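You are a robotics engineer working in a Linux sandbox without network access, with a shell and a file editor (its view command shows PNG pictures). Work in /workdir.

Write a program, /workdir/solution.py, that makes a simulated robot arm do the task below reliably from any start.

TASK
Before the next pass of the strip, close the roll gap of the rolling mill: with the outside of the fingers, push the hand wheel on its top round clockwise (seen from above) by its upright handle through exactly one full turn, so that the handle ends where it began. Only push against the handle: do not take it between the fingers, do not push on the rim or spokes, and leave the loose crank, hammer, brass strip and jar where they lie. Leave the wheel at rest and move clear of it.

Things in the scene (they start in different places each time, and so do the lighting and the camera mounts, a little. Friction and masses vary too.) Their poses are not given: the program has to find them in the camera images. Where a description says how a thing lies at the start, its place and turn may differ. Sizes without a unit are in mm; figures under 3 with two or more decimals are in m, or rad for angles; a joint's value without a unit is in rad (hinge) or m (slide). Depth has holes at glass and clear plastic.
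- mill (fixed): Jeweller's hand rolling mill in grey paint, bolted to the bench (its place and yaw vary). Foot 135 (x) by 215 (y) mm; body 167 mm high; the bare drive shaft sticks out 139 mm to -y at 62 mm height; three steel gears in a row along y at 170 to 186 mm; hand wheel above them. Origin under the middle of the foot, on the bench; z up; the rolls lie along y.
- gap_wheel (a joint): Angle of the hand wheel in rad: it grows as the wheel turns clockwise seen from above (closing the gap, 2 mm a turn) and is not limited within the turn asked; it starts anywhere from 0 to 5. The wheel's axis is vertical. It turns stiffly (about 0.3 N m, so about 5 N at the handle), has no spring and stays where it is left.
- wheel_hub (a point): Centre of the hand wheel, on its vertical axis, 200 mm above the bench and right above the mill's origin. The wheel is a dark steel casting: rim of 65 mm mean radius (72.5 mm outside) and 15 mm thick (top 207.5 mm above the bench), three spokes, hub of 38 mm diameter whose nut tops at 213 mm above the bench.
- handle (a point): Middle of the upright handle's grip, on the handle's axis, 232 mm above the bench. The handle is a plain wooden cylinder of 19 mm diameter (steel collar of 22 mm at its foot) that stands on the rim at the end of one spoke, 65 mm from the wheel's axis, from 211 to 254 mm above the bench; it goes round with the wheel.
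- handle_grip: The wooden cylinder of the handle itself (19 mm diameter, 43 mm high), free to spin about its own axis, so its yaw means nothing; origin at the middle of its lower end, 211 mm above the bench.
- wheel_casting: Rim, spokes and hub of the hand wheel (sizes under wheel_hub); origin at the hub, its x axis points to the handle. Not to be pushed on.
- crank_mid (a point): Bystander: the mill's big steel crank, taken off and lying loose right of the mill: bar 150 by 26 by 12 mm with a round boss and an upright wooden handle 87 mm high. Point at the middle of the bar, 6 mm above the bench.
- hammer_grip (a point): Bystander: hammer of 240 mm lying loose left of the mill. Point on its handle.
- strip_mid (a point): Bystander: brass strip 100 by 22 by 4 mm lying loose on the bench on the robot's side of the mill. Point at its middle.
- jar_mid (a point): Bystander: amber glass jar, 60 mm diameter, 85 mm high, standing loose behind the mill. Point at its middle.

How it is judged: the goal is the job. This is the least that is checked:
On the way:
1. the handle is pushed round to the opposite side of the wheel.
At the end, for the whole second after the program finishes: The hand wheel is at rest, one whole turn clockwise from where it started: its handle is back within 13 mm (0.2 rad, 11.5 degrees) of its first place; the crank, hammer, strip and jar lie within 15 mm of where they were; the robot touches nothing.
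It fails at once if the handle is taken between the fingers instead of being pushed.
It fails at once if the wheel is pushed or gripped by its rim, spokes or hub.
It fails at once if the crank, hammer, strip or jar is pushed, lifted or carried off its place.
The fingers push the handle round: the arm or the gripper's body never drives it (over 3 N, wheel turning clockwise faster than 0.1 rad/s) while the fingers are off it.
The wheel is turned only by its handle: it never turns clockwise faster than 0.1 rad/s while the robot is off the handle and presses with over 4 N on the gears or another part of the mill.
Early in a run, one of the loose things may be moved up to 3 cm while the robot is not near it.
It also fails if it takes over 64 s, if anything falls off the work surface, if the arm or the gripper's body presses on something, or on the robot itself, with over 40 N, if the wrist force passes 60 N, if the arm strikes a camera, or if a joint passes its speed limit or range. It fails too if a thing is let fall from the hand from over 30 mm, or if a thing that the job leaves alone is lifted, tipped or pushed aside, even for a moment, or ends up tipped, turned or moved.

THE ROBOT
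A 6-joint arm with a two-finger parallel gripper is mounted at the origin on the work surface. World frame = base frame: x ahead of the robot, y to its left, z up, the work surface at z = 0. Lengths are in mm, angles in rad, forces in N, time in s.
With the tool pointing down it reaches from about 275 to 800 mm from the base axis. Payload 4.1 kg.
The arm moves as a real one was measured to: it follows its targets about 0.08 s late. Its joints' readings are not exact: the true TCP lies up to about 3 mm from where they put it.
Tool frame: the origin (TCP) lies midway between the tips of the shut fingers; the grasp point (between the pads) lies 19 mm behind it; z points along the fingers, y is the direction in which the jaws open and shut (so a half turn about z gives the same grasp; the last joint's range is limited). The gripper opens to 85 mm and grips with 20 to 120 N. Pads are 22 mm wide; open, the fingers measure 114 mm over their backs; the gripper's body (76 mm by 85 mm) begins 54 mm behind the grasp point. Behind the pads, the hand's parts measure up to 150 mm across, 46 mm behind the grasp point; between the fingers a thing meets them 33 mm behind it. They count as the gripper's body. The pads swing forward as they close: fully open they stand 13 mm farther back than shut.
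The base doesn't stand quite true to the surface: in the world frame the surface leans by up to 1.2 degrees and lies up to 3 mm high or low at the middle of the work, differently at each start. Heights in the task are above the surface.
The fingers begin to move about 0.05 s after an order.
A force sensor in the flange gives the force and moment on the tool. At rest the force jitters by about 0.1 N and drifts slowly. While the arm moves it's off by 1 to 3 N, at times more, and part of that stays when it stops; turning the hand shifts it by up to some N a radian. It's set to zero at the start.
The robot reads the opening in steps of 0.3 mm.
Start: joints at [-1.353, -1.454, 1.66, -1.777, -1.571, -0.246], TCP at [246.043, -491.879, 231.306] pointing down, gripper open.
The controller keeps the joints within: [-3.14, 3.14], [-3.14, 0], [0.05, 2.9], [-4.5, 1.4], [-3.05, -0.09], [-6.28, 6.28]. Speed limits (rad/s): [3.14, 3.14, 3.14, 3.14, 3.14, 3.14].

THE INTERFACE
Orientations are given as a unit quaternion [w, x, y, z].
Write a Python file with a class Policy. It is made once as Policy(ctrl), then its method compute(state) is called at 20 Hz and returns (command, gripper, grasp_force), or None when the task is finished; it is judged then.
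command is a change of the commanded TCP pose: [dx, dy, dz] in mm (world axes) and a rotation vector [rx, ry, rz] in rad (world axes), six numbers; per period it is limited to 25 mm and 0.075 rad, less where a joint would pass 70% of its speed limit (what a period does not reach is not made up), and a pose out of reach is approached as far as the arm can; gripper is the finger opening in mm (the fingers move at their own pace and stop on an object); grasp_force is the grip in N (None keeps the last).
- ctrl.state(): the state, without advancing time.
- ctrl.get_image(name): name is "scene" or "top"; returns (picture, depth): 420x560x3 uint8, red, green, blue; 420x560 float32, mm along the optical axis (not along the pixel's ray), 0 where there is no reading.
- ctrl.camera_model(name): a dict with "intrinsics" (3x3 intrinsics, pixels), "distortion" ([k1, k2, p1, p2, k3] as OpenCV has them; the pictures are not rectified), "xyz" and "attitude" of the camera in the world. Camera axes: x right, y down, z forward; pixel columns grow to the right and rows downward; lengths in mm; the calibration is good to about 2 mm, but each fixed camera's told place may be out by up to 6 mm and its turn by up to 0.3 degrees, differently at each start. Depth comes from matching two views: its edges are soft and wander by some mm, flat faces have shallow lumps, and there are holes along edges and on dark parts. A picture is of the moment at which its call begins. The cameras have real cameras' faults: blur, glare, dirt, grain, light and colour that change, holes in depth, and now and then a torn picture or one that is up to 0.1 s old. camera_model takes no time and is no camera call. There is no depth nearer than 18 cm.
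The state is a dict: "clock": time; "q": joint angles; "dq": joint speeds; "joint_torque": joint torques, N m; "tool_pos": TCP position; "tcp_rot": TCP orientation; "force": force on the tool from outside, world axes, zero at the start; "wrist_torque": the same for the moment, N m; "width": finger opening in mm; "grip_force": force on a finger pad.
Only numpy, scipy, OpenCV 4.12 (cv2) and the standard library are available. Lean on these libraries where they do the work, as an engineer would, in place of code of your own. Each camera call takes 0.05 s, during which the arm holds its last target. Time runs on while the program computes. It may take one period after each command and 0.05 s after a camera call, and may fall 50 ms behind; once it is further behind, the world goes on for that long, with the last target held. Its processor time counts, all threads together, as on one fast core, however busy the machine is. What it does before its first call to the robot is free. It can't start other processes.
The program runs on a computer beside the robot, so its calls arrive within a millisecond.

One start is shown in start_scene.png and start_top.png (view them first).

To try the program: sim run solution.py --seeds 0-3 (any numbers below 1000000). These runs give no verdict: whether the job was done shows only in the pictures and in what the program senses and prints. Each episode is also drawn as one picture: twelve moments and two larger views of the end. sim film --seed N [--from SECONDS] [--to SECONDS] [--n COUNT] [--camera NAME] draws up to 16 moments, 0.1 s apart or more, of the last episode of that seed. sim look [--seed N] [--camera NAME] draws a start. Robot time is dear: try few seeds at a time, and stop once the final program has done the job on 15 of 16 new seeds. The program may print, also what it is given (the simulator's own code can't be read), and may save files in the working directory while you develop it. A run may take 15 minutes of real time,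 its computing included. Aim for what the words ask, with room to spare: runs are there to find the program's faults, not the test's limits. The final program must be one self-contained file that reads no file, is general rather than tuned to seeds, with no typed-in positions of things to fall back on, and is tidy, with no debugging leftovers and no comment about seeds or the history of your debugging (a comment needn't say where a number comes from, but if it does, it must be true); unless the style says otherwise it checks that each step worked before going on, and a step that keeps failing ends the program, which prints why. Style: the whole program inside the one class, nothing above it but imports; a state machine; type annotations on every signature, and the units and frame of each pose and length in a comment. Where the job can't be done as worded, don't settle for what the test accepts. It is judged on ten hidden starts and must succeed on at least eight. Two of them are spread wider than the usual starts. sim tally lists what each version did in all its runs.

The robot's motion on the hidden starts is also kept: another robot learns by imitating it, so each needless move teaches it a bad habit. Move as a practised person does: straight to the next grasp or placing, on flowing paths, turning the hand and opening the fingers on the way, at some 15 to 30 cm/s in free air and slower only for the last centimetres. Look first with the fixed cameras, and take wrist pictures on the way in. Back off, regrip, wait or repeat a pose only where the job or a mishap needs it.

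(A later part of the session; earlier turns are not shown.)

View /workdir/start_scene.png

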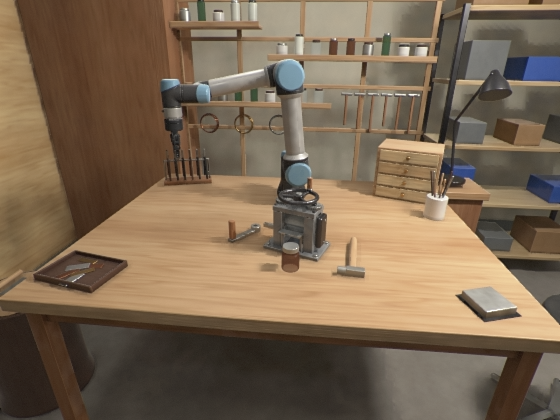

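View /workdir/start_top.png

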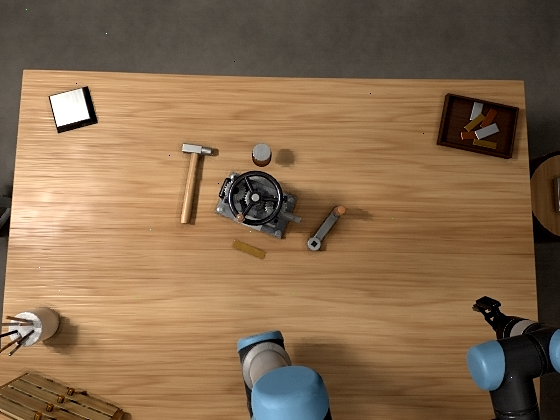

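```bash
cd /workdir; cat > solution.py <<'E'
from collections import deque
from typing import Any, Optional

import cv2
import numpy as np
from scipy.interpolate import BPoly
from scipy.optimize import least_squares
from scipy.spatial.transform import Rotation


class Policy:
    """Push the mill's hand wheel one turn clockwise with the back of a shut finger."""

    PERIOD = 0.05
    WHEEL_RADIUS = 65.0
    RIM_BAND = (194.0, 215.0)
    HANDLE_BAND = (228.0, 270.0)
    TIP_HEIGHT = 229.0
    STANDOFF = 17.5
    LEAD = 0.36
    CREEP = 0.6
    TURN = 1.3
    ACC = 2.5

    def __init__(self, ctrl: Any) -> None:
        self.ctrl = ctrl
        st = ctrl.state()
        self.pos = np.array(st["tool_pos"], float)
        x = Rotation.from_quat(st["tcp_rot"], scalar_first=True).apply([1, 0, 0])
        self.yaw = float(np.arctan2(x[1], x[0]))
        self.q6_plus_yaw = st["q"][5] + self.yaw - st["q"][0]
        self.path = deque()
        self.phase = "look"

    def cloud(self):
        m = self.ctrl.camera_model("top")
        _, depth = self.ctrl.get_image("top")
        v, u = np.nonzero(depth > 0)
        rays = cv2.undistortPoints(np.c_[u, v].astype(np.float32)[:, None], m["intrinsics"], m["distortion"])[:, 0]
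        p = np.c_[rays, np.ones(len(u))] * depth[v, u, None]
        p = Rotation.from_quat(m["attitude"], scalar_first=True).apply(p) + m["xyz"]
        return p[(p[:, 0] > 250) & (p[:, 0] < 900) & (abs(p[:, 1]) < 420)]

    def measure(self):
        p = self.cloud()
        s = p[abs(p[:, 2]) < 30][::7]
        A = np.c_[s[:, :2], np.ones(len(s))]
        k = np.ones(len(s), bool)
        for t in (10, 5, 4):
            c = np.linalg.lstsq(A[k], s[k, 2], rcond=None)[0]
            k = abs(A @ c - s[:, 2]) < t
        h = p[:, 2] - p[:, :2] @ c[:2] - c[2]
        rim = p[(h > 194) & (h < 215), :2]
        x = np.median(rim, 0)
        for t in (25, 14, 12):
            q = rim[abs(np.linalg.norm(rim - x, axis=1) - 65) < t]
            x = least_squares(lambda x: np.linalg.norm(q - x, axis=1) - 65, x, loss="soft_l1", f_scale=4).x
        k = (abs(np.linalg.norm(p[:, :2] - x, axis=1) - 65) < 20) & (h > 228) & (h < 270)
        d = p[k, :2].mean(0) - x
        return c, x, np.arctan2(d[1], d[0])

    def tip(self, a):
        xy = self.hub + 65 * np.array([np.cos(a), np.sin(a)]) - self.STANDOFF * np.array([np.sin(a), -np.cos(a)])
        return np.r_[xy, self.bench @ [*xy, 1] + self.TIP_HEIGHT]

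    def plan(self, pts, yaw, vend):
        c = BPoly(np.array(pts)[:, None, :], [0, 1])(np.linspace(0, 1, 300))
        s = np.r_[0, np.cumsum(np.linalg.norm(np.diff(c, axis=0), axis=1))]
        v = np.minimum(np.minimum(250, np.sqrt(2 * 600 * s)), np.sqrt(vend**2 + 2 * 300 * (s[-1] - s)))
        t = np.r_[0, np.cumsum(2 * np.diff(s) / (v[1:] + v[:-1]))]
        T = max(t[-1], abs(yaw - self.yaw) / 1.4 + 0.9)
        n = int(np.ceil(T / 0.05))
        ts = np.linspace(0, t[-1], n + 1)[1:]
        P = np.stack([np.interp(ts, t, c[:, i]) for i in range(3)], 1)
        w = np.clip(np.minimum(np.arange(n) + 1, n - 8 - np.arange(n)) / 8, 0, 1)
        Y = self.yaw + (yaw - self.yaw) * np.cumsum(w) / w.sum()
        self.path = deque(zip(P, Y))

    def go(self, p, y):
        cmd = np.r_[p - self.pos, 0, 0, y - self.yaw]
        self.pos, self.yaw = p, y
        return cmd, 0.0, 40.0

    def compute(self, st):
        up = np.array([0, 0, 1.0])
        if self.phase == "look":
            self.bench, self.hub, self.a0 = self.measure()
            print("start", self.hub, np.degrees(self.a0))
            self.a = self.a0 + self.LEAD
            e = self.tip(self.a)
            q1 = np.arctan2(e[1], e[0]) - np.arcsin(134 / np.hypot(*e[:2]))
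            ys = self.a + np.pi * np.arange(-4, 5)
            ys = ys[q1 - ys + 2 * np.pi + self.LEAD < 6.28 - 0.35]
            y = ys.min()
            self.dy = y - self.a
            b = self.tip(self.a + 0.25)
            self.plan([self.pos, self.pos + 0.3 * (e - self.pos) + 70 * up, b + 90 * up, b + 90 * up, b, e], y, 40)
            self.phase = "approach"
        if self.phase == "approach":
            if self.path:
                return self.go(*self.path.popleft())
            self.phase = "push"
            self.w = self.CREEP
        if self.phase == "push":
            left = self.a - (self.a0 - 2 * np.pi)
            if left > 1e-6:
                top = self.CREEP if self.a > self.a0 - 0.25 else self.TURN
                self.w = min(top, self.w + self.ACC * 0.05, np.sqrt(2 * self.ACC * left))
                self.a -= min(left, self.w * 0.05)
                return self.go(self.tip(self.a), self.a + self.dy)
            b = self.tip(self.a + 0.25)
            e = np.r_[self.hub + [-40, -200], self.pos[2] + 80]
            self.plan([self.pos, b, b + 90 * up, b + 90 * up, e], self.yaw, 0)
            self.path.extendleft([(self.pos, self.yaw)] * 4)
            self.phase = "leave"
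        if self.phase == "leave":
            if self.path:
                return self.go(*self.path.popleft())
            _, hub, a = self.measure()
            print("end", hub, np.degrees(a))
            return None
E
cat > mkdev.py <<'E'
import sys
src=open('solution.py').read()
extra=open(sys.argv[1]).read() if len(sys.argv)>1 else ''
open('dev.py','w').write(src+'''
import pickle, time, os
Base=Policy
class Policy(Base):
    def compute(self, st):
        if not hasattr(self,'log'): self.log=[]
        r=Base.compute(self,st)
        self.log.append(dict(st,phase=self.phase,cpos=self.pos.copy(),cyaw=self.yaw))
        if r is None:
            n='logs/%d_%d.pkl'%(self.hub[0],self.hub[1])
            pickle.dump((self.log,{k:v for k,v in vars(self).items() if isinstance(v,(float,int,np.ndarray))}),open(n,'wb')); print(n)
        return r
'''+extra)
E
mkdir -p logs; python3 mkdev.py; sim run dev.py --seeds 0-1; ls pics
```

```text
seed 0: ran (12.9 s)
  peaks (forces smoothed over 0.04 s; joint_speed as a share of its limit): {'wrist_N': 5.56, 'joint_speed': 0.46}
  printed:
    start [ 612.8454552  -116.08653433] 128.208611001332
    end [ 611.9534622  -116.03925324] 122.3698419968608
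    logs/612_-116.pkl
seed 1: ran (12.7 s)
  peaks (forces smoothed over 0.04 s; joint_speed as a share of its limit): {'wrist_N': 7.28, 'joint_speed': 0.47}
  printed:
    start [523.31058391  64.53001325] -56.29955048716436
    end [522.61043352  64.53038761] -61.005089191849066
    logs/523_64.pkl
seed 0 drawn, picture: /workdir/pics/film_10_0.png
seed 1 drawn, picture: /workdir/pics/film_10_1.png
2 run
film_10_0.png
film_10_1.png
```

View /workdir/pics/film_10_0.png

```bash
cd /workdir; cat > show.py <<'E'
import pickle,sys,numpy as np
from scipy.spatial.transform import Rotation as R
np.set_printoptions(precision=2,suppress=True,linewidth=200)
log,v=pickle.load(open(sys.argv[1],'rb'))
for i,s in enumerate(log):
    Rm=R.from_quat(s['tcp_rot'],scalar_first=True)
    if s['phase']=='approach' and i%4 and log[min(i+6,len(log)-1)]['phase']=='approach': continue
    if i>110 and i%3 and s['phase']==log[max(i-8,0)]['phase']: continue
    d=s['tool_pos'][:2]-v['hub']
    print('%5.2f %-8s a%7.1f r%6.1f z%6.1f'%(s['clock'],s['phase'],np.degrees(np.arctan2(d[1],d[0])),np.hypot(*d),s['tool_pos'][2]),'Fw',s['force'],'Ft',Rm.inv().apply(s['force']),'Mt',Rm.inv().apply(s['wrist_torque'])*10,'w%.1f g%.1f q6 %.2f'%(s['width'],s['grip_force'],s['q'][5]))
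E
python3 show.py logs/612_-116.pkl;python3 show.py logs/523_64.pkl
```

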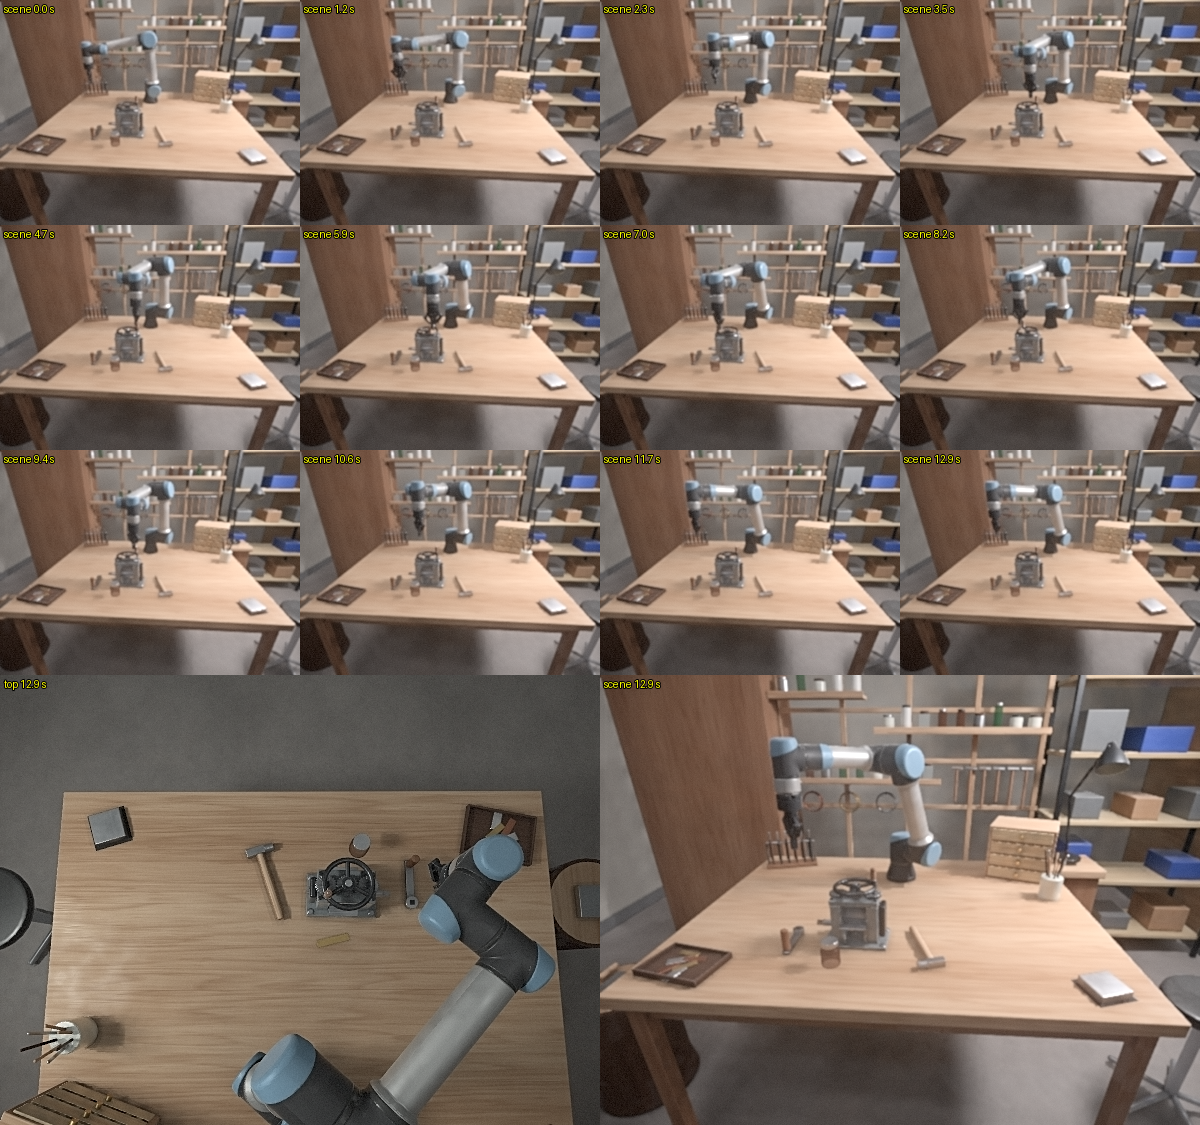

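```text
 0.00 approach a -134.3 r 525.1 z 231.3 Fw [0. 0. 0.] Ft [0. 0. 0.] Mt [ 0.01  0.   -0.01] w85.4 g0.0 q6 -0.25
 0.25 approach a -134.3 r 522.3 z 232.5 Fw [-0.6  -0.28 -0.66] Ft [-0.04  0.66  0.66] Mt [-0.8   0.08 -0.07] w66.3 g0.0 q6 -0.28
 0.45 approach a -134.5 r 508.9 z 238.3 Fw [-1.64 -0.24  0.67] Ft [-0.83  1.44 -0.67] Mt [-1.27 -0.34  0.03] w36.0 g0.0 q6 -0.42
 0.65 approach a -134.9 r 482.5 z 247.9 Fw [-4.53  1.34  0.05] Ft [-4.42  1.67 -0.05] Mt [-1.41 -0.94 -0.25] w4.5 g0.0 q6 -0.64
 0.85 approach a -135.4 r 447.4 z 258.7 Fw [-5.05 -2.79  0.18] Ft [-3.64  4.47 -0.18] Mt [-0.99 -1.44 -0.38] w0.0 g0.0 q6 -0.85
 1.05 approach a -136.1 r 411.4 z 267.8 Fw [-7.14 -2.01  0.16] Ft [-6.86  2.84 -0.16] Mt [-1.21 -2.34 -0.51] w0.0 g0.0 q6 -1.05
 1.25 approach a -136.8 r 375.2 z 275.7 Fw [-8.83 -3.88  0.1 ] Ft [-9.3   2.55 -0.1 ] Mt [-0.92 -2.97 -0.6 ] w0.0 g0.0 q6 -1.25
 1.45 approach a -137.7 r 338.9 z 282.5 Fw [-9.16 -7.44 -0.36] Ft [-11.37   3.17   0.36] Mt [-0.67 -3.59 -0.88] w0.0 g0.0 q6 -1.44
 1.65 approach a -138.9 r 302.5 z 288.3 Fw [-8.6  -6.32  1.1 ] Ft [-10.67  -0.45  -1.1 ] Mt [-0.15 -3.99 -1.08] w0.0 g0.0 q6 -1.63
 1.85 approach a -140.3 r 266.1 z 293.2 Fw [ -7.75 -10.04  -0.91] Ft [-12.68  -0.34   0.91] Mt [ 0.43 -4.42 -1.18] w0.0 g0.0 q6 -1.82
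 2.05 approach a -142.2 r 229.8 z 297.0 Fw [ -6.   -11.25   0.18] Ft [-12.65  -1.58  -0.18] Mt [ 1.08 -4.61 -1.34] w0.0 g0.0 q6 -2.01
 2.25 approach a -144.8 r 193.7 z 299.5 Fw [ -6.21 -13.08   1.31] Ft [-13.64  -4.86  -1.31] Mt [ 1.97 -4.44 -1.42] w0.0 g0.0 q6 -2.20
 2.45 approach a -148.6 r 158.2 z 300.1 Fw [ -5.53 -12.76  -0.61] Ft [-11.69  -7.53   0.61] Mt [ 2.6  -4.37 -1.37] w0.0 g0.0 q6 -2.39
 2.65 approach a -154.6 r 123.8 z 297.7 Fw [ -2.8  -14.9    0.18] Ft [-12.39  -8.73  -0.18] Mt [ 3.06 -3.98 -1.48] w0.0 g0.0 q6 -2.58
 2.85 approach a -164.2 r  93.5 z 289.6 Fw [ -0.61 -16.22   1.2 ] Ft [-12.09 -10.83  -1.2 ] Mt [ 3.15 -3.59 -1.31] w0.0 g0.0 q6 -2.78
 3.05 approach a -176.0 r  74.9 z 273.5 Fw [  0.81 -15.56   1.33] Ft [-10.09 -11.87  -1.33] Mt [ 3.02 -3.38 -1.22] w0.0 g0.0 q6 -2.96
 3.25 approach a  175.3 r  68.2 z 253.6 Fw [  1.5  -14.62   0.55] Ft [ -8.94 -11.66  -0.56] Mt [ 3.78 -3.04 -1.24] w0.0 g0.0 q6 -3.03
 3.30 approach a  173.8 r  67.6 z 249.1 Fw [  1.27 -14.62  -0.65] Ft [ -8.68 -11.83   0.65] Mt [ 3.77 -2.77 -1.11] w0.0 g0.0 q6 -3.04
 3.35 approach a  172.5 r  67.3 z 245.0 Fw [  0.82 -15.46   0.21] Ft [ -8.71 -12.8   -0.22] Mt [ 3.91 -2.91 -1.11] w0.0 g0.0 q6 -3.03
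 3.40 approach a  171.3 r  67.0 z 241.2 Fw [  0.49 -14.73   0.38] Ft [ -8.05 -12.35  -0.39] Mt [ 3.89 -2.69 -1.15] w0.0 g0.0 q6 -3.03
 3.45 approach a  170.1 r  66.9 z 237.9 Fw [  0.63 -14.31   0.63] Ft [ -7.95 -11.92  -0.64] Mt [ 4.05 -2.71 -1.17] w0.0 g0.0 q6 -3.03
 3.50 approach a  168.8 r  66.9 z 235.0 Fw [  1.39 -13.68  -0.65] Ft [ -8.27 -10.99   0.65] Mt [ 3.93 -2.76 -1.11] w0.0 g0.0 q6 -3.03
 3.55 approach a  167.5 r  67.0 z 232.7 Fw [  1.32 -14.78  -1.  ] Ft [ -8.78 -11.96   0.99] Mt [ 4.02 -2.73 -1.13] w0.0 g0.0 q6 -3.02
 3.60 push     a  166.1 r  67.1 z 231.2 Fw [  0.64 -14.33  -1.3 ] Ft [ -7.97 -11.93   1.3 ] Mt [ 3.99 -3.06 -1.04] w0.0 g0.0 q6 -3.02
 3.65 push     a  164.7 r  67.2 z 230.3 Fw [  0.59 -14.61  -1.04] Ft [ -8.09 -12.17   1.04] Mt [ 4.23 -2.84 -1.12] w0.0 g0.0 q6 -3.02
 3.70 push     a  163.1 r  67.3 z 230.0 Fw [  0.87 -14.9   -0.02] Ft [ -8.69 -12.13   0.02] Mt [ 3.99 -2.8  -1.14] w0.0 g0.0 q6 -3.00
 3.75 push     a  161.4 r  67.3 z 230.0 Fw [  0.7  -14.41  -0.85] Ft [ -8.59 -11.59   0.85] Mt [ 3.98 -2.88 -1.14] w0.0 g0.0 q6 -2.97
 3.80 push     a  159.7 r  67.3 z 230.0 Fw [  0.96 -15.24   0.44] Ft [ -9.61 -11.87  -0.44] Mt [ 4.12 -3.   -1.14] w0.0 g0.0 q6 -2.93
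 3.85 push     a  158.0 r  67.3 z 230.1 Fw [  0.87 -15.09   0.27] Ft [ -9.8  -11.51  -0.27] Mt [ 4.18 -3.08 -1.2 ] w0.0 g0.0 q6 -2.90
 3.90 push     a  156.3 r  67.3 z 230.1 Fw [  0.42 -15.36  -1.21] Ft [ -9.96 -11.71   1.21] Mt [ 3.93 -3.11 -1.19] w0.0 g0.0 q6 -2.87
 3.95 push     a  154.5 r  67.3 z 230.1 Fw [ -0.28 -14.31  -0.61] Ft [ -9.09 -11.06   0.61] Mt [ 3.9  -3.18 -1.08] w0.0 g0.0 q6 -2.83
 4.00 push     a  152.8 r  67.3 z 230.1 Fw [ -1.44 -14.    -0.29] Ft [ -8.35 -11.33   0.29] Mt [ 3.7  -3.14 -1.1 ] w0.0 g0.0 q6 -2.80
 4.05 push     a  151.1 r  67.3 z 230.2 Fw [ -0.41 -14.8   -0.16] Ft [ -9.98 -10.94   0.16] Mt [ 3.7  -3.26 -1.26] w0.0 g0.0 q6 -2.77
 4.10 push     a  149.4 r  67.3 z 230.2 Fw [ -0.48 -15.58  -0.22] Ft [-10.82 -11.23   0.22] Mt [ 3.67 -3.36 -1.28] w0.0 g0.0 q6 -2.73
 4.15 push     a  147.9 r  67.3 z 230.2 Fw [ -4.09 -18.35   0.56] Ft [-10.74 -15.43  -0.54] Mt [14.3  -3.18 -1.28] w-0.0 g2.2 q6 -2.70
 4.20 push     a  146.3 r  67.3 z 230.2 Fw [ -4.3  -19.07   1.51] Ft [-11.61 -15.73  -1.5 ] Mt [16.2  -4.08 -1.36] w-0.0 g2.6 q6 -2.66
 4.25 push     a  144.6 r  67.3 z 230.2 Fw [ -4.76 -19.3    1.45] Ft [-11.96 -15.88  -1.43] Mt [16.06 -4.4  -1.29] w-0.0 g2.5 q6 -2.63
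 4.30 push     a  142.9 r  67.3 z 230.2 Fw [ -5.12 -18.57   0.8 ] Ft [-11.63 -15.35  -0.78] Mt [15.95 -4.37 -1.41] w-0.0 g2.5 q6 -2.60
 4.35 push     a  141.2 r  67.3 z 230.3 Fw [ -5.97 -19.06  -0.51] Ft [-11.99 -15.97   0.53] Mt [16.08 -4.42 -1.3 ] w-0.0 g2.5 q6 -2.56
 4.40 push     a  139.4 r  67.2 z 230.3 Fw [ -7.22 -17.6    0.61] Ft [-10.56 -15.82  -0.59] Mt [15.93 -4.33 -1.43] w-0.0 g2.5 q6 -2.53
 4.45 push     a  137.7 r  67.2 z 230.3 Fw [ -5.87 -17.35  -0.15] Ft [-11.54 -14.23   0.17] Mt [15.88 -4.59 -1.48] w-0.0 g2.5 q6 -2.50
 4.50 push     a  136.0 r  67.2 z 230.3 Fw [ -6.64 -17.8    0.37] Ft [-11.95 -14.77  -0.35] Mt [15.99 -4.53 -1.34] w-0.0 g2.5 q6 -2.46
 4.55 push     a  134.3 r  67.2 z 230.3 Fw [ -6.31 -16.45   0.02] Ft [-11.37 -13.46  -0.01] Mt [15.85 -4.44 -1.41] w-0.0 g2.5 q6 -2.43
 4.60 push     a  132.6 r  67.2 z 230.3 Fw [ -6.95 -16.86   0.73] Ft [-11.84 -13.87  -0.72] Mt [15.78 -4.66 -1.32] w-0.0 g2.5 q6 -2.40
 4.65 push     a  130.8 r  67.2 z 230.3 Fw [ -7.25 -17.31   0.26] Ft [-12.53 -13.97  -0.24] Mt [15.77 -4.63 -1.45] w-0.0 g2.5 q6 -2.36
 4.70 push     a  129.1 r  67.2 z 230.3 Fw [ -8.59 -17.88   1.3 ] Ft [-12.93 -15.04  -1.28] Mt [16.   -4.73 -1.41] w-0.0 g2.6 q6 -2.33
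 4.75 push     a  127.1 r  67.2 z 230.4 Fw [ -9.11 -18.25   1.29] Ft [-13.59 -15.21  -1.27] Mt [16.2  -4.76 -1.28] w-0.0 g2.6 q6 -2.29
 4.80 push     a  124.9 r  67.2 z 230.3 Fw [ -9.62 -17.07  -0.21] Ft [-12.9  -14.75   0.23] Mt [16.3  -4.87 -1.29] w-0.0 g2.6 q6 -2.25
 4.85 push     a  122.3 r  67.2 z 230.3 Fw [ -9.37 -17.5   -0.62] Ft [-14.04 -14.04   0.63] Mt [16.44 -5.02 -1.34] w-0.0 g2.6 q6 -2.20
 4.90 push     a  119.4 r  67.2 z 230.4 Fw [ -9.47 -16.67   0.43] Ft [-13.91 -13.19  -0.42] Mt [16.55 -4.96 -1.28] w-0.0 g2.7 q6 -2.14
 4.95 push     a  116.0 r  67.2 z 230.4 Fw [ -9.96 -15.2   -0.13] Ft [-13.12 -12.58   0.15] Mt [16.1  -5.04 -1.39] w-0.0 g2.7 q6 -2.08
 5.00 push     a  112.5 r  67.2 z 230.4 Fw [-10.01 -15.61  -0.05] Ft [-14.27 -11.84   0.07] Mt [16.01 -4.94 -1.35] w-0.0 g2.7 q6 -2.01
 5.05 push     a  108.8 r  67.2 z 230.4 Fw [-11.38 -14.69  -0.49] Ft [-14.   -12.22   0.5 ] Mt [15.63 -4.98 -1.31] w-0.0 g2.6 q6 -1.95
 5.10 push     a  105.1 r  67.2 z 230.4 Fw [-13.49 -13.12  -1.44] Ft [-13.21 -13.41   1.46] Mt [15.72 -5.06 -1.28] w-0.0 g2.6 q6 -1.88
 5.15 push     a  101.3 r  67.3 z 230.4 Fw [-14.91 -13.64  -1.49] Ft [-14.66 -13.9    1.51] Mt [15.53 -5.06 -1.3 ] w-0.0 g2.6 q6 -1.81
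 5.20 push     a   97.6 r  67.3 z 230.4 Fw [-12.26 -13.65  -1.2 ] Ft [-15.18 -10.29   1.21] Mt [15.04 -5.09 -1.18] w-0.0 g2.6 q6 -1.74
 5.25 push     a   93.9 r  67.3 z 230.4 Fw [-12.87 -14.02   0.81] Ft [-16.3   -9.82  -0.8 ] Mt [14.95 -5.23 -1.18] w-0.0 g2.6 q6 -1.67
 5.30 push     a   90.1 r  67.3 z 230.4 Fw [-11.78 -11.16  -0.74] Ft [-13.86  -8.44   0.75] Mt [14.75 -4.92 -1.14] w-0.0 g2.6 q6 -1.60
 5.35 push     a   86.4 r  67.3 z 230.4 Fw [-12.87  -9.81   1.57] Ft [-13.46  -8.99  -1.56] Mt [14.62 -5.03 -1.19] w-0.0 g2.6 q6 -1.54
 5.40 push     a   82.7 r  67.4 z 230.4 Fw [-14.36  -8.15  -1.77] Ft [-13.05 -10.11   1.78] Mt [14.34 -5.14 -1.09] w-0.0 g2.6 q6 -1.47
 5.45 push     a   79.0 r  67.4 z 230.3 Fw [-14.04  -8.39   0.76] Ft [-13.76  -8.85  -0.75] Mt [14.32 -4.99 -1.15] w-0.0 g2.6 q6 -1.40
 5.50 push     a   75.3 r  67.4 z 230.3 Fw [-14.68  -8.55   0.21] Ft [-14.76  -8.41  -0.2 ] Mt [14.11 -4.86 -1.08] w-0.0 g2.6 q6 -1.34
 5.55 push     a   71.6 r  67.4 z 230.3 Fw [-13.5   -5.96   2.1 ] Ft [-12.47  -7.89  -2.09] Mt [14.13 -4.79 -0.98] w-0.0 g2.6 q6 -1.27
 5.60 push     a   67.8 r  67.4 z 230.3 Fw [-13.8   -5.58   0.97] Ft [-12.84  -7.54  -0.96] Mt [14.05 -4.67 -0.96] w-0.0 g2.6 q6 -1.21
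 5.75 push     a   56.7 r  67.5 z 230.2 Fw [-12.53  -4.67   0.96] Ft [-12.49  -4.76  -0.95] Mt [13.44 -4.43 -0.77] w-0.0 g2.6 q6 -1.02
 5.90 push     a   45.6 r  67.5 z 230.1 Fw [-12.19  -3.89   1.59] Ft [-12.49  -2.75  -1.58] Mt [12.91 -4.41 -0.71] w-0.0 g2.6 q6 -0.83
 6.05 push     a   34.5 r  67.5 z 230.0 Fw [-10.69   0.3    0.6 ] Ft [-10.01  -3.75  -0.6 ] Mt [12.79 -3.88 -0.64] w-0.0 g2.6 q6 -0.65
 6.20 push     a   23.3 r  67.5 z 230.0 Fw [-9.13  1.6   1.42] Ft [-8.83 -2.82 -1.42] Mt [12.25 -3.01 -0.27] w-0.0 g2.6 q6 -0.47
 6.35 push     a   12.2 r  67.4 z 229.8 Fw [-7.29  2.61  1.88] Ft [-7.44 -2.18 -1.88] Mt [12.28 -1.6  -0.4 ] w-0.0 g2.6 q6 -0.29
 6.50 push     a    1.0 r  67.4 z 229.7 Fw [-6.45  3.32  0.09] Ft [-7.08 -1.59 -0.09] Mt [12.22 -1.13 -0.28] w-0.0 g2.6 q6 -0.11
 6.65 push     a  -10.2 r  67.4 z 229.6 Fw [-0.95  3.76  0.54] Ft [-2.49 -2.97 -0.54] Mt [12.21 -0.56 -0.15] w-0.0 g2.6 q6 0.07
 6.80 push     a  -21.3 r  67.3 z 229.5 Fw [-0.69  3.66  0.31] Ft [-2.75 -2.51 -0.31] Mt [12.44 -0.4  -0.09] w-0.0 g2.6 q6 0.24
 6.95 push     a  -32.6 r  67.2 z 229.3 Fw [1.54 3.51 1.25] Ft [-1.59 -3.49 -1.25] Mt [12.69  0.16 -0.03] w-0.0 g2.6 q6 0.42
 7.10 push     a  -43.8 r  67.2 z 229.2 Fw [4.59 3.43 1.47] Ft [-0.6  -5.7  -1.46] Mt [13.17  0.48 -0.04] w-0.0 g2.6 q6 0.60
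 7.25 push     a  -55.0 r  67.2 z 229.2 Fw [ 5.51  1.82 -1.3 ] Ft [ 0.13 -5.8   1.31] Mt [13.45  1.16  0.07] w-0.0 g2.6 q6 0.77
 7.40 push     a  -66.2 r  67.3 z 229.1 Fw [7.29 0.24 1.67] Ft [ 0.82 -7.25 -1.66] Mt [13.99  1.27  0.11] w-0.0 g2.6 q6 0.95
 7.55 push     a  -77.4 r  67.3 z 229.1 Fw [ 9.87 -1.51 -0.38] Ft [ 1.02 -9.93  0.39] Mt [14.48  1.16 -0.14] w-0.0 g2.6 q6 1.13
 7.70 push     a  -88.6 r  67.4 z 229.1 Fw [ 9.38 -3.45 -1.29] Ft [ 1.07 -9.94  1.3 ] Mt [15.14  1.26 -0.17] w-0.0 g2.6 q6 1.31
 7.85 push     a  -99.8 r  67.4 z 229.1 Fw [11.04 -6.2   0.35] Ft [  0.91 -12.63  -0.34] Mt [15.47  1.19 -0.36] w-0.0 g2.6 q6 1.50
 8.00 push     a -110.9 r  67.4 z 229.2 Fw [ 8.67 -9.07 -0.13] Ft [  2.17 -12.36   0.14] Mt [15.88  1.23 -0.42] w-0.0 g2.6 q6 1.69
 8.15 push     a -122.1 r  67.4 z 229.3 Fw [  7.94 -11.95  -0.42] Ft [  2.22 -14.17   0.44] Mt [16.32  0.78 -0.39] w-0.0 g2.6 q6 1.88
 8.30 push     a -133.2 r  67.4 z 229.4 Fw [  9.41 -13.58   0.04] Ft [ -0.99 -16.49  -0.02] Mt [16.67  0.66 -0.59] w-0.0 g2.6 q6 2.08
 8.45 push     a -144.3 r  67.4 z 229.5 Fw [  5.71 -14.97   0.71] Ft [ -0.22 -16.02  -0.69] Mt [16.99  0.16 -0.81] w-0.0 g2.6 q6 2.29
 8.60 push     a -155.5 r  67.4 z 229.6 Fw [  6.16 -17.6   -0.63] Ft [ -3.35 -18.34   0.66] Mt [17.32 -0.34 -1.01] w-0.0 g2.7 q6 2.49
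 8.75 push     a -166.6 r  67.3 z 229.8 Fw [  5.41 -17.07   0.84] Ft [ -6.07 -16.85  -0.82] Mt [17.23 -1.11 -1.02] w-0.0 g2.7 q6 2.70
 8.90 push     a -177.8 r  67.2 z 230.0 Fw [  2.16 -19.92   0.28] Ft [ -6.72 -18.87  -0.25] Mt [17.47 -2.62 -1.14] w-0.0 g2.7 q6 2.92
 9.05 push     a  171.0 r  67.2 z 230.1 Fw [ -1.58 -20.27   1.75] Ft [ -7.   -19.09  -1.72] Mt [17.22 -3.04 -1.22] w-0.0 g2.7 q6 3.14
 9.20 push     a  159.9 r  67.1 z 230.2 Fw [ -1.99 -20.11   0.86] Ft [-10.1  -17.51  -0.84] Mt [16.52 -3.48 -1.23] w-0.0 g2.6 q6 3.35
 9.35 push     a  150.9 r  67.2 z 230.3 Fw [ -2.93 -18.51   1.21] Ft [-10.9  -15.25  -1.19] Mt [15.61 -4.05 -1.4 ] w-0.0 g2.5 q6 3.53
 9.50 push     a  145.3 r  67.2 z 230.3 Fw [ -5.07 -17.94   1.76] Ft [-10.51 -15.4   -1.75] Mt [14.99 -4.22 -1.29] w-0.0 g2.4 q6 3.64
 9.55 leave    a  144.3 r  67.2 z 230.4 Fw [ -4.63 -17.92   1.71] Ft [-11.03 -14.86  -1.7 ] Mt [14.58 -4.09 -1.34] w-0.0 g2.4 q6 3.66
 9.60 leave    a  143.8 r  67.2 z 230.3 Fw [ -4.71 -18.44   2.88] Ft [-11.51 -15.16  -2.86] Mt [15.11 -4.31 -1.28] w-0.0 g2.4 q6 3.67
 9.65 leave    a  143.7 r  67.2 z 230.4 Fw [ -5.28 -18.74   2.4 ] Ft [-11.44 -15.75  -2.39] Mt [15.35 -4.16 -1.37] w-0.0 g2.4 q6 3.67
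 9.70 leave    a  143.6 r  67.2 z 230.4 Fw [ -5.5  -18.53   2.27] Ft [-11.16 -15.79  -2.25] Mt [15.43 -4.05 -1.35] w-0.0 g2.4 q6 3.67
 9.75 leave    a  143.6 r  67.2 z 230.4 Fw [ -5.68 -18.7    2.12] Ft [-11.18 -16.03  -2.11] Mt [15.41 -4.02 -1.38] w-0.0 g2.4 q6 3.67
 9.80 leave    a  143.7 r  67.2 z 230.4 Fw [ -5.06 -17.83   1.86] Ft [-10.89 -15.    -1.84] Mt [14.1  -3.7  -1.44] w-0.0 g2.2 q6 3.67
 9.85 leave    a  144.0 r  67.2 z 230.4 Fw [ -2.2  -15.27   0.53] Ft [-10.64 -11.17  -0.53] Mt [ 5.49 -3.02 -1.41] w-0.0 g0.5 q6 3.67
 9.90 leave    a  144.9 r  67.2 z 230.9 Fw [ -2.   -14.31  -0.86] Ft [-10.01 -10.42   0.86] Mt [ 3.07 -3.43 -1.27] w-0.0 g0.0 q6 3.67
 9.95 leave    a  146.6 r  67.1 z 232.7 Fw [ -1.68 -14.44  -1.38] Ft [-10.31 -10.25   1.37] Mt [ 3.42 -3.66 -1.21] w0.0 g0.0 q6 3.66
10.10 leave    a  152.4 r  66.6 z 248.3 Fw [ -0.48 -14.43  -0.82] Ft [-11.04  -9.3    0.82] Mt [ 3.36 -3.33 -1.19] w0.0 g0.0 q6 3.65
10.25 leave    a  160.7 r  64.0 z 276.9 Fw [ -3.76 -12.9   -0.05] Ft [ -7.81 -10.94   0.05] Mt [ 2.73 -2.32 -1.27] w0.0 g0.0 q6 3.63
10.40 leave    a -176.3 r  58.8 z 302.3 Fw [ -2.24 -13.     1.5 ] Ft [-8.83 -9.81 -1.5 ] Mt [ 2.92 -2.74 -1.24] w0.0 g0.0 q6 3.59
10.55 leave    a -144.9 r  67.9 z 311.7 Fw [ -0.63 -14.73   1.23] Ft [-11.19  -9.61  -1.22] Mt [ 3.43 -3.26 -1.21] w0.0 g0.0 q6 3.54
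10.70 leave    a -124.5 r  92.0 z 313.8 Fw [  0.24 -15.49   2.11] Ft [-12.32  -9.4   -2.11] Mt [ 3.62 -3.45 -1.24] w0.0 g0.0 q6 3.49
10.85 leave    a -113.5 r 121.9 z 313.6 Fw [ -2.31 -16.14  -1.19] Ft [-11.26 -11.8    1.19] Mt [ 3.72 -3.87 -1.11] w0.0 g0.0 q6 3.44
11.00 leave    a -107.8 r 149.6 z 312.6 Fw [ -1.07 -15.19  -1.02] Ft [-11.28 -10.23   1.02] Mt [ 3.7  -3.98 -1.18] w0.0 g0.0 q6 3.40
11.15 leave    a -104.6 r 172.1 z 311.6 Fw [ -2.38 -14.75  -0.94] Ft [-10.12 -10.99   0.94] Mt [ 3.67 -4.04 -1.1 ] w0.0 g0.0 q6 3.37
11.30 leave    a -102.7 r 188.8 z 310.9 Fw [ -2.24 -15.63   0.37] Ft [-10.9  -11.43  -0.37] Mt [ 3.76 -4.   -1.17] w0.0 g0.0 q6 3.35
11.45 leave    a -101.7 r 199.3 z 310.4 Fw [ -1.41 -15.49  -1.21] Ft [-11.3  -10.69   1.21] Mt [ 3.83 -4.28 -1.29] w0.0 g0.0 q6 3.34
 0.00 approach a -116.5 r 621.7 z 231.3 Fw [0. 0. 0.] Ft [0. 0. 0.] Mt [-0.01 -0.11 -0.04] w85.4 g0.0 q6 -0.25
 0.25 approach a -116.4 r 617.3 z 232.8 Fw [ 0.44 -0.08 -1.38] Ft [ 0.28 -0.35  1.38] Mt [-0.84  0.34  0.09] w66.3 g0.0 q6 -0.28
 0.45 approach a -116.2 r 595.5 z 239.6 Fw [-0.49  0.22  0.17] Ft [-0.48  0.25 -0.17] Mt [-0.73  0.48 -0.15] w36.0 g0.0 q6 -0.41
 0.65 approach a -115.8 r 555.1 z 250.3 Fw [ 1.59  2.04 -1.87] Ft [ 0.04 -2.59  1.87] Mt [ 0.02  0.06 -0.43] w4.5 g0.0 q6 -0.61
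 0.85 approach a -115.2 r 509.7 z 259.9 Fw [ 0.77  2.21 -0.72] Ft [-0.11 -2.34  0.72] Mt [ 0.24  0.02 -0.62] w0.0 g0.0 q6 -0.80
 1.05 approach a -114.5 r 464.2 z 268.0 Fw [0.32 3.83 1.59] Ft [-0.14 -3.84 -1.59] Mt [ 0.16  0.1  -0.82] w0.0 g0.0 q6 -0.98
 1.25 approach a -113.6 r 418.5 z 274.9 Fw [1.8  5.69 0.34] Ft [ 2.59 -5.38 -0.34] Mt [ 0.12  0.27 -0.81] w0.0 g0.0 q6 -1.16
 1.45 approach a -112.6 r 372.9 z 280.8 Fw [ 3.31  8.27 -0.93] Ft [ 6.31 -6.29  0.93] Mt [ 0.21  0.27 -1.17] w0.0 g0.0 q6 -1.33
 1.65 approach a -111.3 r 327.3 z 285.9 Fw [-0.98 10.16 -0.71] Ft [ 5.54 -8.57  0.71] Mt [ 0.28  0.15 -1.18] w0.0 g0.0 q6 -1.49
 1.85 approach a -109.5 r 281.8 z 290.1 Fw [0.15 9.43 3.56] Ft [ 7.66 -5.49 -3.56] Mt [ 0.3   0.32 -1.32] w0.0 g0.0 q6 -1.66
 2.05 approach a -107.1 r 236.6 z 293.4 Fw [-2.3   9.31  0.37] Ft [ 7.83 -5.54 -0.37] Mt [ 0.29  0.3  -1.14] w0.0 g0.0 q6 -1.82
 2.25 approach a -103.5 r 192.0 z 295.6 Fw [-0.95 10.07 -1.06] Ft [ 9.9  -2.05  1.06] Mt [ 0.28  0.58 -1.16] w0.0 g0.0 q6 -1.99
 2.45 approach a  -97.8 r 148.5 z 296.4 Fw [-4.87  7.1   0.49] Ft [ 7.76 -3.73 -0.49] Mt [ 0.27  0.48 -0.95] w0.0 g0.0 q6 -2.15
 2.65 approach a  -87.5 r 107.8 z 295.0 Fw [-5.17  8.76  1.61] Ft [10.1  -1.18 -1.61] Mt [ 0.17  0.57 -0.79] w0.0 g0.0 q6 -2.33
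 2.85 approach a  -66.9 r  74.5 z 289.7 Fw [-5.91  7.09  0.46] Ft [ 9.23 -0.13 -0.46] Mt [-0.15  0.62 -0.68] w0.0 g0.0 q6 -2.50
 3.05 approach a  -34.2 r  61.4 z 276.8 Fw [-7.35  5.3  -0.71] Ft [ 9.04 -0.62  0.71] Mt [-0.76  0.7  -0.5 ] w0.0 g0.0 q6 -2.63
 3.25 approach a  -15.0 r  64.9 z 253.8 Fw [-6.23  8.05 -1.21] Ft [9.76 2.89 1.21] Mt [-1.18  0.65 -0.22] w0.0 g0.0 q6 -2.67
 3.30 approach a  -13.8 r  65.7 z 247.6 Fw [-7.62  7.13 -0.45] Ft [10.35  1.34  0.45] Mt [-0.68  0.79 -0.51] w0.0 g0.0 q6 -2.66
 3.35 approach a  -13.5 r  66.2 z 241.9 Fw [-8.45  5.88 -0.63] Ft [10.29 -0.15  0.63] Mt [-0.68  0.6  -0.24] w0.0 g0.0 q6 -2.67
 3.40 approach a  -14.0 r  66.5 z 236.8 Fw [-7.09  6.08  0.25] Ft [ 9.31  0.8  -0.25] Mt [-0.64  0.79 -0.23] w0.0 g0.0 q6 -2.67
 3.45 approach a  -15.0 r  66.6 z 232.4 Fw [-7.48  7.09  0.53] Ft [10.21  1.4  -0.53] Mt [-0.43  0.66 -0.32] w0.0 g0.0 q6 -2.67
 3.50 approach a  -16.3 r  66.7 z 228.9 Fw [-7.44  7.11 -1.13] Ft [10.19  1.44  1.14] Mt [-0.34  0.59 -0.22] w0.0 g0.0 q6 -2.67
 3.55 push     a  -17.9 r  66.9 z 226.5 Fw [-7.07  7.37 -1.27] Ft [10.04  1.87  1.28] Mt [-0.19  0.54 -0.18] w0.0 g0.0 q6 -2.67
 3.60 push     a  -19.6 r  67.0 z 225.1 Fw [-7.01  6.55 -1.59] Ft [9.52 1.21 1.6 ] Mt [-0.23  0.48 -0.29] w0.0 g0.0 q6 -2.67
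 3.65 push     a  -21.4 r  67.2 z 224.7 Fw [-7.31  6.72 -1.33] Ft [9.88 1.   1.34] Mt [-0.12  0.48 -0.49] w0.0 g0.0 q6 -2.66
 3.70 push     a  -23.1 r  67.3 z 224.7 Fw [-7.42  6.45 -1.36] Ft [9.82 0.46 1.36] Mt [-0.13  0.3  -0.44] w0.0 g0.0 q6 -2.64
 3.75 push     a  -24.8 r  67.3 z 224.7 Fw [-5.52  7.43 -0.41] Ft [9.01 2.15 0.42] Mt [-0.07  0.52 -0.25] w0.0 g0.0 q6 -2.61
 3.80 push     a  -26.5 r  67.3 z 224.7 Fw [-6.2   7.25 -0.09] Ft [9.45 1.3  0.09] Mt [-0.03  0.56 -0.4 ] w0.0 g0.0 q6 -2.59
 3.85 push     a  -28.2 r  67.3 z 224.7 Fw [-6.46  7.77 -0.84] Ft [10.04  1.22  0.84] Mt [ 0.05  0.58 -0.43] w0.0 g0.0 q6 -2.56
 3.90 push     a  -30.0 r  67.3 z 224.7 Fw [-7.86  7.54 -0.18] Ft [10.89 -0.24  0.18] Mt [-0.02  0.64 -0.4 ] w0.0 g0.0 q6 -2.53
 3.95 push     a  -31.7 r  67.3 z 224.7 Fw [-8.04  7.1  -1.96] Ft [10.68 -0.99  1.96] Mt [-0.03  0.62 -0.37] w0.0 g0.0 q6 -2.51
 4.00 push     a  -33.4 r  67.3 z 224.8 Fw [-7.19  8.02 -0.9 ] Ft [10.77 -0.06  0.9 ] Mt [ 0.05  0.36 -0.39] w0.0 g0.0 q6 -2.48
 4.05 push     a  -35.1 r  67.3 z 224.8 Fw [-6.19  8.85 -0.09] Ft [10.77  0.91  0.09] Mt [-1.52  0.4  -0.66] w-0.0 g0.5 q6 -2.45
 4.10 push     a  -36.6 r  67.3 z 224.8 Fw [-3.02 11.62 -1.78] Ft [11.01  4.8   1.79] Mt [-13.13   1.67  -0.79] w-0.0 g2.6 q6 -2.43
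 4.15 push     a  -38.2 r  67.2 z 224.8 Fw [-2.18 11.16 -0.46] Ft [10.28  4.87  0.47] Mt [-13.     2.01  -0.77] w-0.0 g2.6 q6 -2.40
 4.20 push     a  -39.9 r  67.2 z 224.9 Fw [-2.66 10.62 -0.9 ] Ft [10.25  3.86  0.91] Mt [-12.6    1.92  -0.91] w-0.0 g2.5 q6 -2.37
 4.25 push     a  -41.6 r  67.2 z 224.9 Fw [-2.31 10.46 -1.3 ] Ft [10.04  3.75  1.3 ] Mt [-12.69   2.06  -0.9 ] w-0.0 g2.5 q6 -2.35
 4.30 push     a  -43.4 r  67.2 z 224.9 Fw [-1.37 11.69 -0.89] Ft [10.71  4.89  0.9 ] Mt [-12.68   2.21  -0.99] w-0.0 g2.6 q6 -2.32
 4.35 push     a  -45.1 r  67.2 z 224.9 Fw [-1.68 11.36 -0.3 ] Ft [10.71  4.13  0.3 ] Mt [-12.58   2.09  -1.02] w-0.0 g2.6 q6 -2.29
 4.40 push     a  -46.8 r  67.2 z 225.0 Fw [-1.83 11.58  0.4 ] Ft [11.1   3.78 -0.4 ] Mt [-12.66   2.13  -0.88] w-0.0 g2.6 q6 -2.27
 4.45 push     a  -48.5 r  67.2 z 225.0 Fw [-1.68 10.96 -0.24] Ft [10.58  3.31  0.24] Mt [-12.56   2.25  -0.98] w-0.0 g2.6 q6 -2.24
 4.50 push     a  -50.2 r  67.2 z 225.0 Fw [-0.87 11.79  0.25] Ft [11.1   4.07 -0.24] Mt [-12.55   2.47  -0.95] w-0.0 g2.6 q6 -2.21
 4.55 push     a  -52.0 r  67.2 z 225.1 Fw [ 0.35 11.85  0.11] Ft [10.8   4.89 -0.1 ] Mt [-12.63   2.97  -1.01] w-0.0 g2.6 q6 -2.19
 4.60 push     a  -53.7 r  67.2 z 225.1 Fw [-0.05 10.93  0.32] Ft [10.23  3.85 -0.32] Mt [-12.51   3.09  -1.1 ] w-0.0 g2.6 q6 -2.16
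 4.65 push     a  -55.4 r  67.2 z 225.1 Fw [ 0.58 10.45 -0.17] Ft [9.68 3.98 0.18] Mt [-12.88   2.87  -1.18] w-0.0 g2.6 q6 -2.13
 4.70 push     a  -57.4 r  67.2 z 225.2 Fw [ 0.69 10.22 -1.56] Ft [9.56 3.68 1.56] Mt [-13.23   2.89  -1.24] w-0.0 g2.6 q6 -2.10
 4.75 push     a  -59.6 r  67.2 z 225.2 Fw [ 1.05 11.55  0.3 ] Ft [10.89  3.99 -0.3 ] Mt [-13.36   2.92  -1.02] w-0.0 g2.7 q6 -2.06
 4.80 push     a  -62.2 r  67.2 z 225.2 Fw [ 0.94 11.13  0.19] Ft [10.67  3.29 -0.18] Mt [-13.55   2.55  -0.99] w-0.0 g2.7 q6 -2.02
 4.85 push     a  -65.2 r  67.2 z 225.3 Fw [ 2.05 10.78 -0.01] Ft [10.3   3.79  0.01] Mt [-13.64   2.4   -1.17] w-0.0 g2.7 q6 -1.97
 4.90 push     a  -68.5 r  67.2 z 225.4 Fw [ 1.1  10.73 -0.67] Ft [10.55  2.23  0.68] Mt [-13.38   2.05  -1.15] w-0.0 g2.7 q6 -1.92
 4.95 push     a  -72.1 r  67.2 z 225.4 Fw [ 0.66  8.61 -1.28] Ft [8.57 1.04 1.28] Mt [-13.26   1.73  -1.14] w-0.0 g2.7 q6 -1.86
 5.00 push     a  -75.8 r  67.3 z 225.5 Fw [0.79 8.54 0.22] Ft [ 8.55  0.62 -0.22] Mt [-13.25   1.63  -1.44] w-0.0 g2.7 q6 -1.80
 5.05 push     a  -79.5 r  67.3 z 225.6 Fw [ 0.58  8.82 -1.27] Ft [ 8.84 -0.17  1.28] Mt [-13.16   1.26  -1.32] w-0.0 g2.7 q6 -1.74
 5.10 push     a  -83.2 r  67.3 z 225.7 Fw [ 2.86  9.65 -1.34] Ft [9.97 1.38 1.34] Mt [-13.05   1.17  -1.35] w-0.0 g2.6 q6 -1.68
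 5.15 push     a  -86.9 r  67.3 z 225.8 Fw [ 2.96  7.71 -0.63] Ft [8.16 1.25 0.63] Mt [-13.08   1.04  -1.39] w-0.0 g2.6 q6 -1.62
 5.20 push     a  -90.7 r  67.3 z 225.8 Fw [ 2.74  8.24 -1.27] Ft [8.67 0.35 1.27] Mt [-13.21   1.16  -1.36] w-0.0 g2.6 q6 -1.56
 5.25 push     a  -94.4 r  67.3 z 225.9 Fw [ 3.12  8.59 -3.83] Ft [9.13 0.03 3.83] Mt [-13.21   1.05  -1.4 ] w-0.0 g2.6 q6 -1.49
 5.30 push     a  -98.1 r  67.3 z 226.0 Fw [ 2.89  6.21 -1.21] Ft [6.85 0.18 1.21] Mt [-13.23   1.05  -1.52] w-0.0 g2.6 q6 -1.43
 5.35 push     a -101.8 r  67.3 z 226.1 Fw [ 3.29  4.8  -1.88] Ft [5.77 0.73 1.88] Mt [-13.22   1.07  -1.4 ] w-0.0 g2.6 q6 -1.36
 5.40 push     a -105.6 r  67.3 z 226.1 Fw [ 3.28  5.24 -3.11] Ft [6.18 0.12 3.11] Mt [-13.25   0.99  -1.26] w-0.0 g2.6 q6 -1.30
 5.45 push     a -109.3 r  67.3 z 226.2 Fw [ 4.52  5.73 -3.11] Ft [7.28 0.46 3.11] Mt [-13.17   0.95  -1.18] w-0.0 g2.6 q6 -1.23
 5.50 push     a -113.0 r  67.3 z 226.3 Fw [ 3.79  4.37 -2.63] Ft [5.78 0.26 2.63] Mt [-13.28   0.89  -1.27] w-0.0 g2.6 q6 -1.17
 5.55 push     a -116.7 r  67.4 z 226.3 Fw [ 5.42  4.5  -2.16] Ft [6.98 1.   2.16] Mt [-13.15   0.77  -1.2 ] w-0.0 g2.6 q6 -1.10
 5.60 push     a -120.5 r  67.4 z 226.4 Fw [ 3.78  5.88 -4.21] Ft [ 6.81 -1.58  4.21] Mt [-13.18   0.72  -1.32] w-0.0 g2.6 q6 -1.03
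 5.75 push     a -131.6 r  67.4 z 226.5 Fw [ 4.42  5.38 -4.57] Ft [ 6.64 -2.11  4.56] Mt [-13.41   0.64  -1.07] w-0.0 g2.6 q6 -0.83
 5.90 push     a -142.8 r  67.4 z 226.7 Fw [ 2.48  2.7  -4.55] Ft [ 3.31 -1.59  4.55] Mt [-13.47   0.51  -0.91] w-0.0 g2.6 q6 -0.62
 6.05 push     a -153.9 r  67.4 z 226.8 Fw [ 3.86 -0.66 -3.23] Ft [3.68 1.36 3.23] Mt [-13.59   0.38  -0.7 ] w-0.0 g2.6 q6 -0.40
 6.20 push     a -165.1 r  67.4 z 226.9 Fw [ 1.25  0.97 -3.83] Ft [ 1.25 -0.99  3.83] Mt [-13.45   0.04  -0.69] w-0.0 g2.6 q6 -0.18
 6.35 push     a -176.2 r  67.4 z 226.9 Fw [ 0.02 -1.51 -5.46] Ft [0.33 1.47 5.46] Mt [-13.5   -0.18  -0.25] w-0.0 g2.6 q6 0.04
 6.50 push     a  172.6 r  67.4 z 226.9 Fw [ 0.14 -2.79 -5.39] Ft [1.22 2.51 5.4 ] Mt [-13.52  -0.84  -0.14] w-0.0 g2.6 q6 0.26
 6.65 push     a  161.5 r  67.5 z 226.8 Fw [-1.81 -3.02 -4.95] Ft [0.2  3.51 4.96] Mt [-13.61  -1.61  -0.09] w-0.0 g2.5 q6 0.49
 6.80 push     a  150.3 r  67.5 z 226.7 Fw [-3.84 -1.09 -7.23] Ft [-1.93  3.48  7.24] Mt [-13.63  -1.93  -0.1 ] w-0.0 g2.5 q6 0.71
 6.95 push     a  139.2 r  67.5 z 226.6 Fw [-6.55 -1.21 -4.34] Ft [-2.62  6.12  4.36] Mt [-13.77  -2.24   0.26] w-0.0 g2.5 q6 0.93
 7.10 push     a  128.0 r  67.5 z 226.4 Fw [-6.5  -0.51 -4.21] Ft [-2.01  6.19  4.23] Mt [-13.86  -2.46   0.37] w-0.0 g2.6 q6 1.15
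 7.25 push     a  116.9 r  67.5 z 226.2 Fw [-6.98 -1.08 -5.24] Ft [-0.3   7.05  5.26] Mt [-13.99  -2.59   0.55] w-0.0 g2.6 q6 1.35
 7.40 push     a  105.7 r  67.5 z 226.0 Fw [-7.83 -1.1  -4.34] Ft [1.09 7.82 4.36] Mt [-14.07  -1.78   0.69] w-0.0 g2.6 q6 1.56
 7.55 push     a   94.6 r  67.4 z 225.8 Fw [-9.14 -0.69 -4.12] Ft [2.42 8.83 4.14] Mt [-14.11  -1.     0.78] w-0.0 g2.6 q6 1.76
 7.70 push     a   83.4 r  67.4 z 225.6 Fw [-9.34  0.79 -2.97] Ft [2.8  8.93 2.99] Mt [-13.88  -0.83   0.79] w-0.0 g2.6 q6 1.95
 7.85 push     a   72.2 r  67.4 z 225.4 Fw [-10.67   4.3   -3.21] Ft [ 2.28 11.27  3.24] Mt [-13.82  -0.68   0.55] w-0.0 g2.6 q6 2.14
 8.00 push     a   61.0 r  67.4 z 225.2 Fw [-10.33   5.05  -1.55] Ft [ 3.64 10.9   1.57] Mt [-13.8   -0.61   0.47] w-0.0 g2.6 q6 2.33
 8.15 push     a   49.9 r  67.4 z 225.0 Fw [-8.53  4.48 -1.45] Ft [4.53 8.5  1.47] Mt [-13.73  -0.53   0.52] w-0.0 g2.6 q6 2.51
 8.30 push     a   38.7 r  67.4 z 224.9 Fw [-10.05   8.3    0.13] Ft [ 5.99 11.58 -0.11] Mt [-13.71  -0.58   0.31] w-0.0 g2.6 q6 2.69
 8.45 push     a   27.5 r  67.4 z 224.9 Fw [-7.02  8.17 -0.53] Ft [5.18 9.45 0.54] Mt [-13.45  -0.53   0.13] w-0.0 g2.7 q6 2.87
 8.60 push     a   16.3 r  67.4 z 224.8 Fw [-8.44 10.88 -0.49] Ft [ 8.29 10.99  0.5 ] Mt [-13.46  -0.58  -0.02] w-0.0 g2.7 q6 3.04
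 8.75 push     a    5.1 r  67.3 z 224.8 Fw [-5.79  9.73  1.17] Ft [ 7.46  8.52 -1.17] Mt [-13.22  -0.58  -0.43] w-0.0 g2.7 q6 3.21
 8.90 push     a   -6.1 r  67.3 z 224.9 Fw [-6.6   9.36 -0.01] Ft [9.57 6.27 0.01] Mt [-13.12   0.03  -0.62] w-0.0 g2.7 q6 3.39
 9.05 push     a  -17.3 r  67.3 z 224.9 Fw [-3.04 10.89  0.96] Ft [ 8.45  7.52 -0.95] Mt [-13.19   0.82  -0.52] w-0.0 g2.7 q6 3.56
 9.20 push     a  -28.0 r  67.3 z 225.0 Fw [-2.77 11.51  3.1 ] Ft [ 9.92  6.46 -3.1 ] Mt [-12.37   1.31  -0.58] w-0.0 g2.6 q6 3.72
 9.35 push     a  -35.9 r  67.3 z 225.1 Fw [-3.56 10.27  2.11] Ft [10.24  3.65 -2.11] Mt [-11.9   1.5  -0.9] w-0.0 g2.5 q6 3.85
 9.50 leave    a  -40.2 r  67.4 z 225.2 Fw [-2.75 10.79  1.99] Ft [10.45  3.83 -1.99] Mt [-10.9    1.44  -0.74] w-0.0 g2.4 q6 3.91
 9.55 leave    a  -40.7 r  67.4 z 225.2 Fw [-2.35 11.63  2.61] Ft [10.96  4.55 -2.61] Mt [-11.31   1.53  -0.82] w-0.0 g2.4 q6 3.92
 9.60 leave    a  -40.8 r  67.4 z 225.2 Fw [-2.35 11.56  2.72] Ft [10.91  4.48 -2.72] Mt [-11.61   1.47  -0.83] w-0.0 g2.5 q6 3.92
 9.65 leave    a  -40.8 r  67.4 z 225.2 Fw [-2.25 11.28  2.71] Ft [10.63  4.4  -2.7 ] Mt [-11.66   1.55  -0.81] w-0.0 g2.5 q6 3.92
 9.70 leave    a  -40.8 r  67.4 z 225.2 Fw [-2.36 11.45  2.87] Ft [10.83  4.4  -2.87] Mt [-11.72   1.72  -0.83] w-0.0 g2.5 q6 3.92
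 9.75 leave    a  -40.8 r  67.4 z 225.2 Fw [-2.75 11.01  3.01] Ft [10.69  3.83 -3.01] Mt [-10.52   1.51  -0.85] w-0.0 g2.2 q6 3.92
 9.80 leave    a  -40.5 r  67.3 z 225.2 Fw [-5.63  8.24  1.86] Ft [ 9.98 -0.11 -1.86] Mt [-2.49  0.14 -0.74] w-0.0 g0.7 q6 3.92
 9.85 leave    a  -39.6 r  67.0 z 225.6 Fw [-6.84  7.43 -0.35] Ft [ 9.98 -1.57  0.35] Mt [ 0.68  0.28 -0.71] w-0.0 g0.0 q6 3.93
 9.95 leave    a  -36.0 r  66.7 z 231.0 Fw [-6.43  7.67 -1.94] Ft [ 9.95 -1.09  1.95] Mt [-0.09  0.45 -0.7 ] w0.0 g0.0 q6 3.93
10.10 leave    a  -32.2 r  66.8 z 252.5 Fw [-4.4   8.44 -1.14] Ft [9.46 1.02 1.14] Mt [-0.78  0.84 -0.57] w0.0 g0.0 q6 3.94
10.25 leave    a  -39.0 r  68.0 z 284.8 Fw [-4.82  9.47  2.18] Ft [10.55  1.25 -2.18] Mt [-1.91  1.54 -0.53] w0.0 g0.0 q6 3.93
10.40 leave    a  -61.5 r  78.6 z 303.7 Fw [-5.26  8.14  0.22] Ft [ 9.69  0.15 -0.23] Mt [-0.38  0.63 -0.51] w0.0 g0.0 q6 3.87
10.55 leave    a  -79.5 r 102.7 z 308.2 Fw [-6.28  6.39 -0.82] Ft [ 8.81 -1.68  0.82] Mt [ 0.08  0.51 -0.59] w0.0 g0.0 q6 3.81
10.70 leave    a  -89.8 r 131.5 z 308.3 Fw [-6.72  7.29  1.04] Ft [ 9.79 -1.55 -1.04] Mt [ 0.57  0.3  -0.64] w0.0 g0.0 q6 3.74
10.85 leave    a  -95.3 r 157.4 z 307.3 Fw [-7.67  9.35  1.13] Ft [12.04 -1.2  -1.13] Mt [ 0.4   0.34 -0.55] w0.0 g0.0 q6 3.68
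11.00 leave    a  -98.4 r 178.1 z 306.2 Fw [-6.36  6.6   0.28] Ft [ 9.02 -1.63 -0.28] Mt [ 0.51  0.26 -0.59] w0.0 g0.0 q6 3.64
11.15 leave    a -100.1 r 192.8 z 305.5 Fw [-5.94  7.44 -0.56] Ft [ 9.49 -0.81  0.56] Mt [ 0.56  0.37 -0.4 ] w0.0 g0.0 q6 3.61
11.30 leave    a -101.0 r 201.1 z 305.0 Fw [-6.72  7.99 -0.16] Ft [10.38 -1.16  0.16] Mt [ 0.47  0.15 -0.59] w0.0 g0.0 q6 3.59
```

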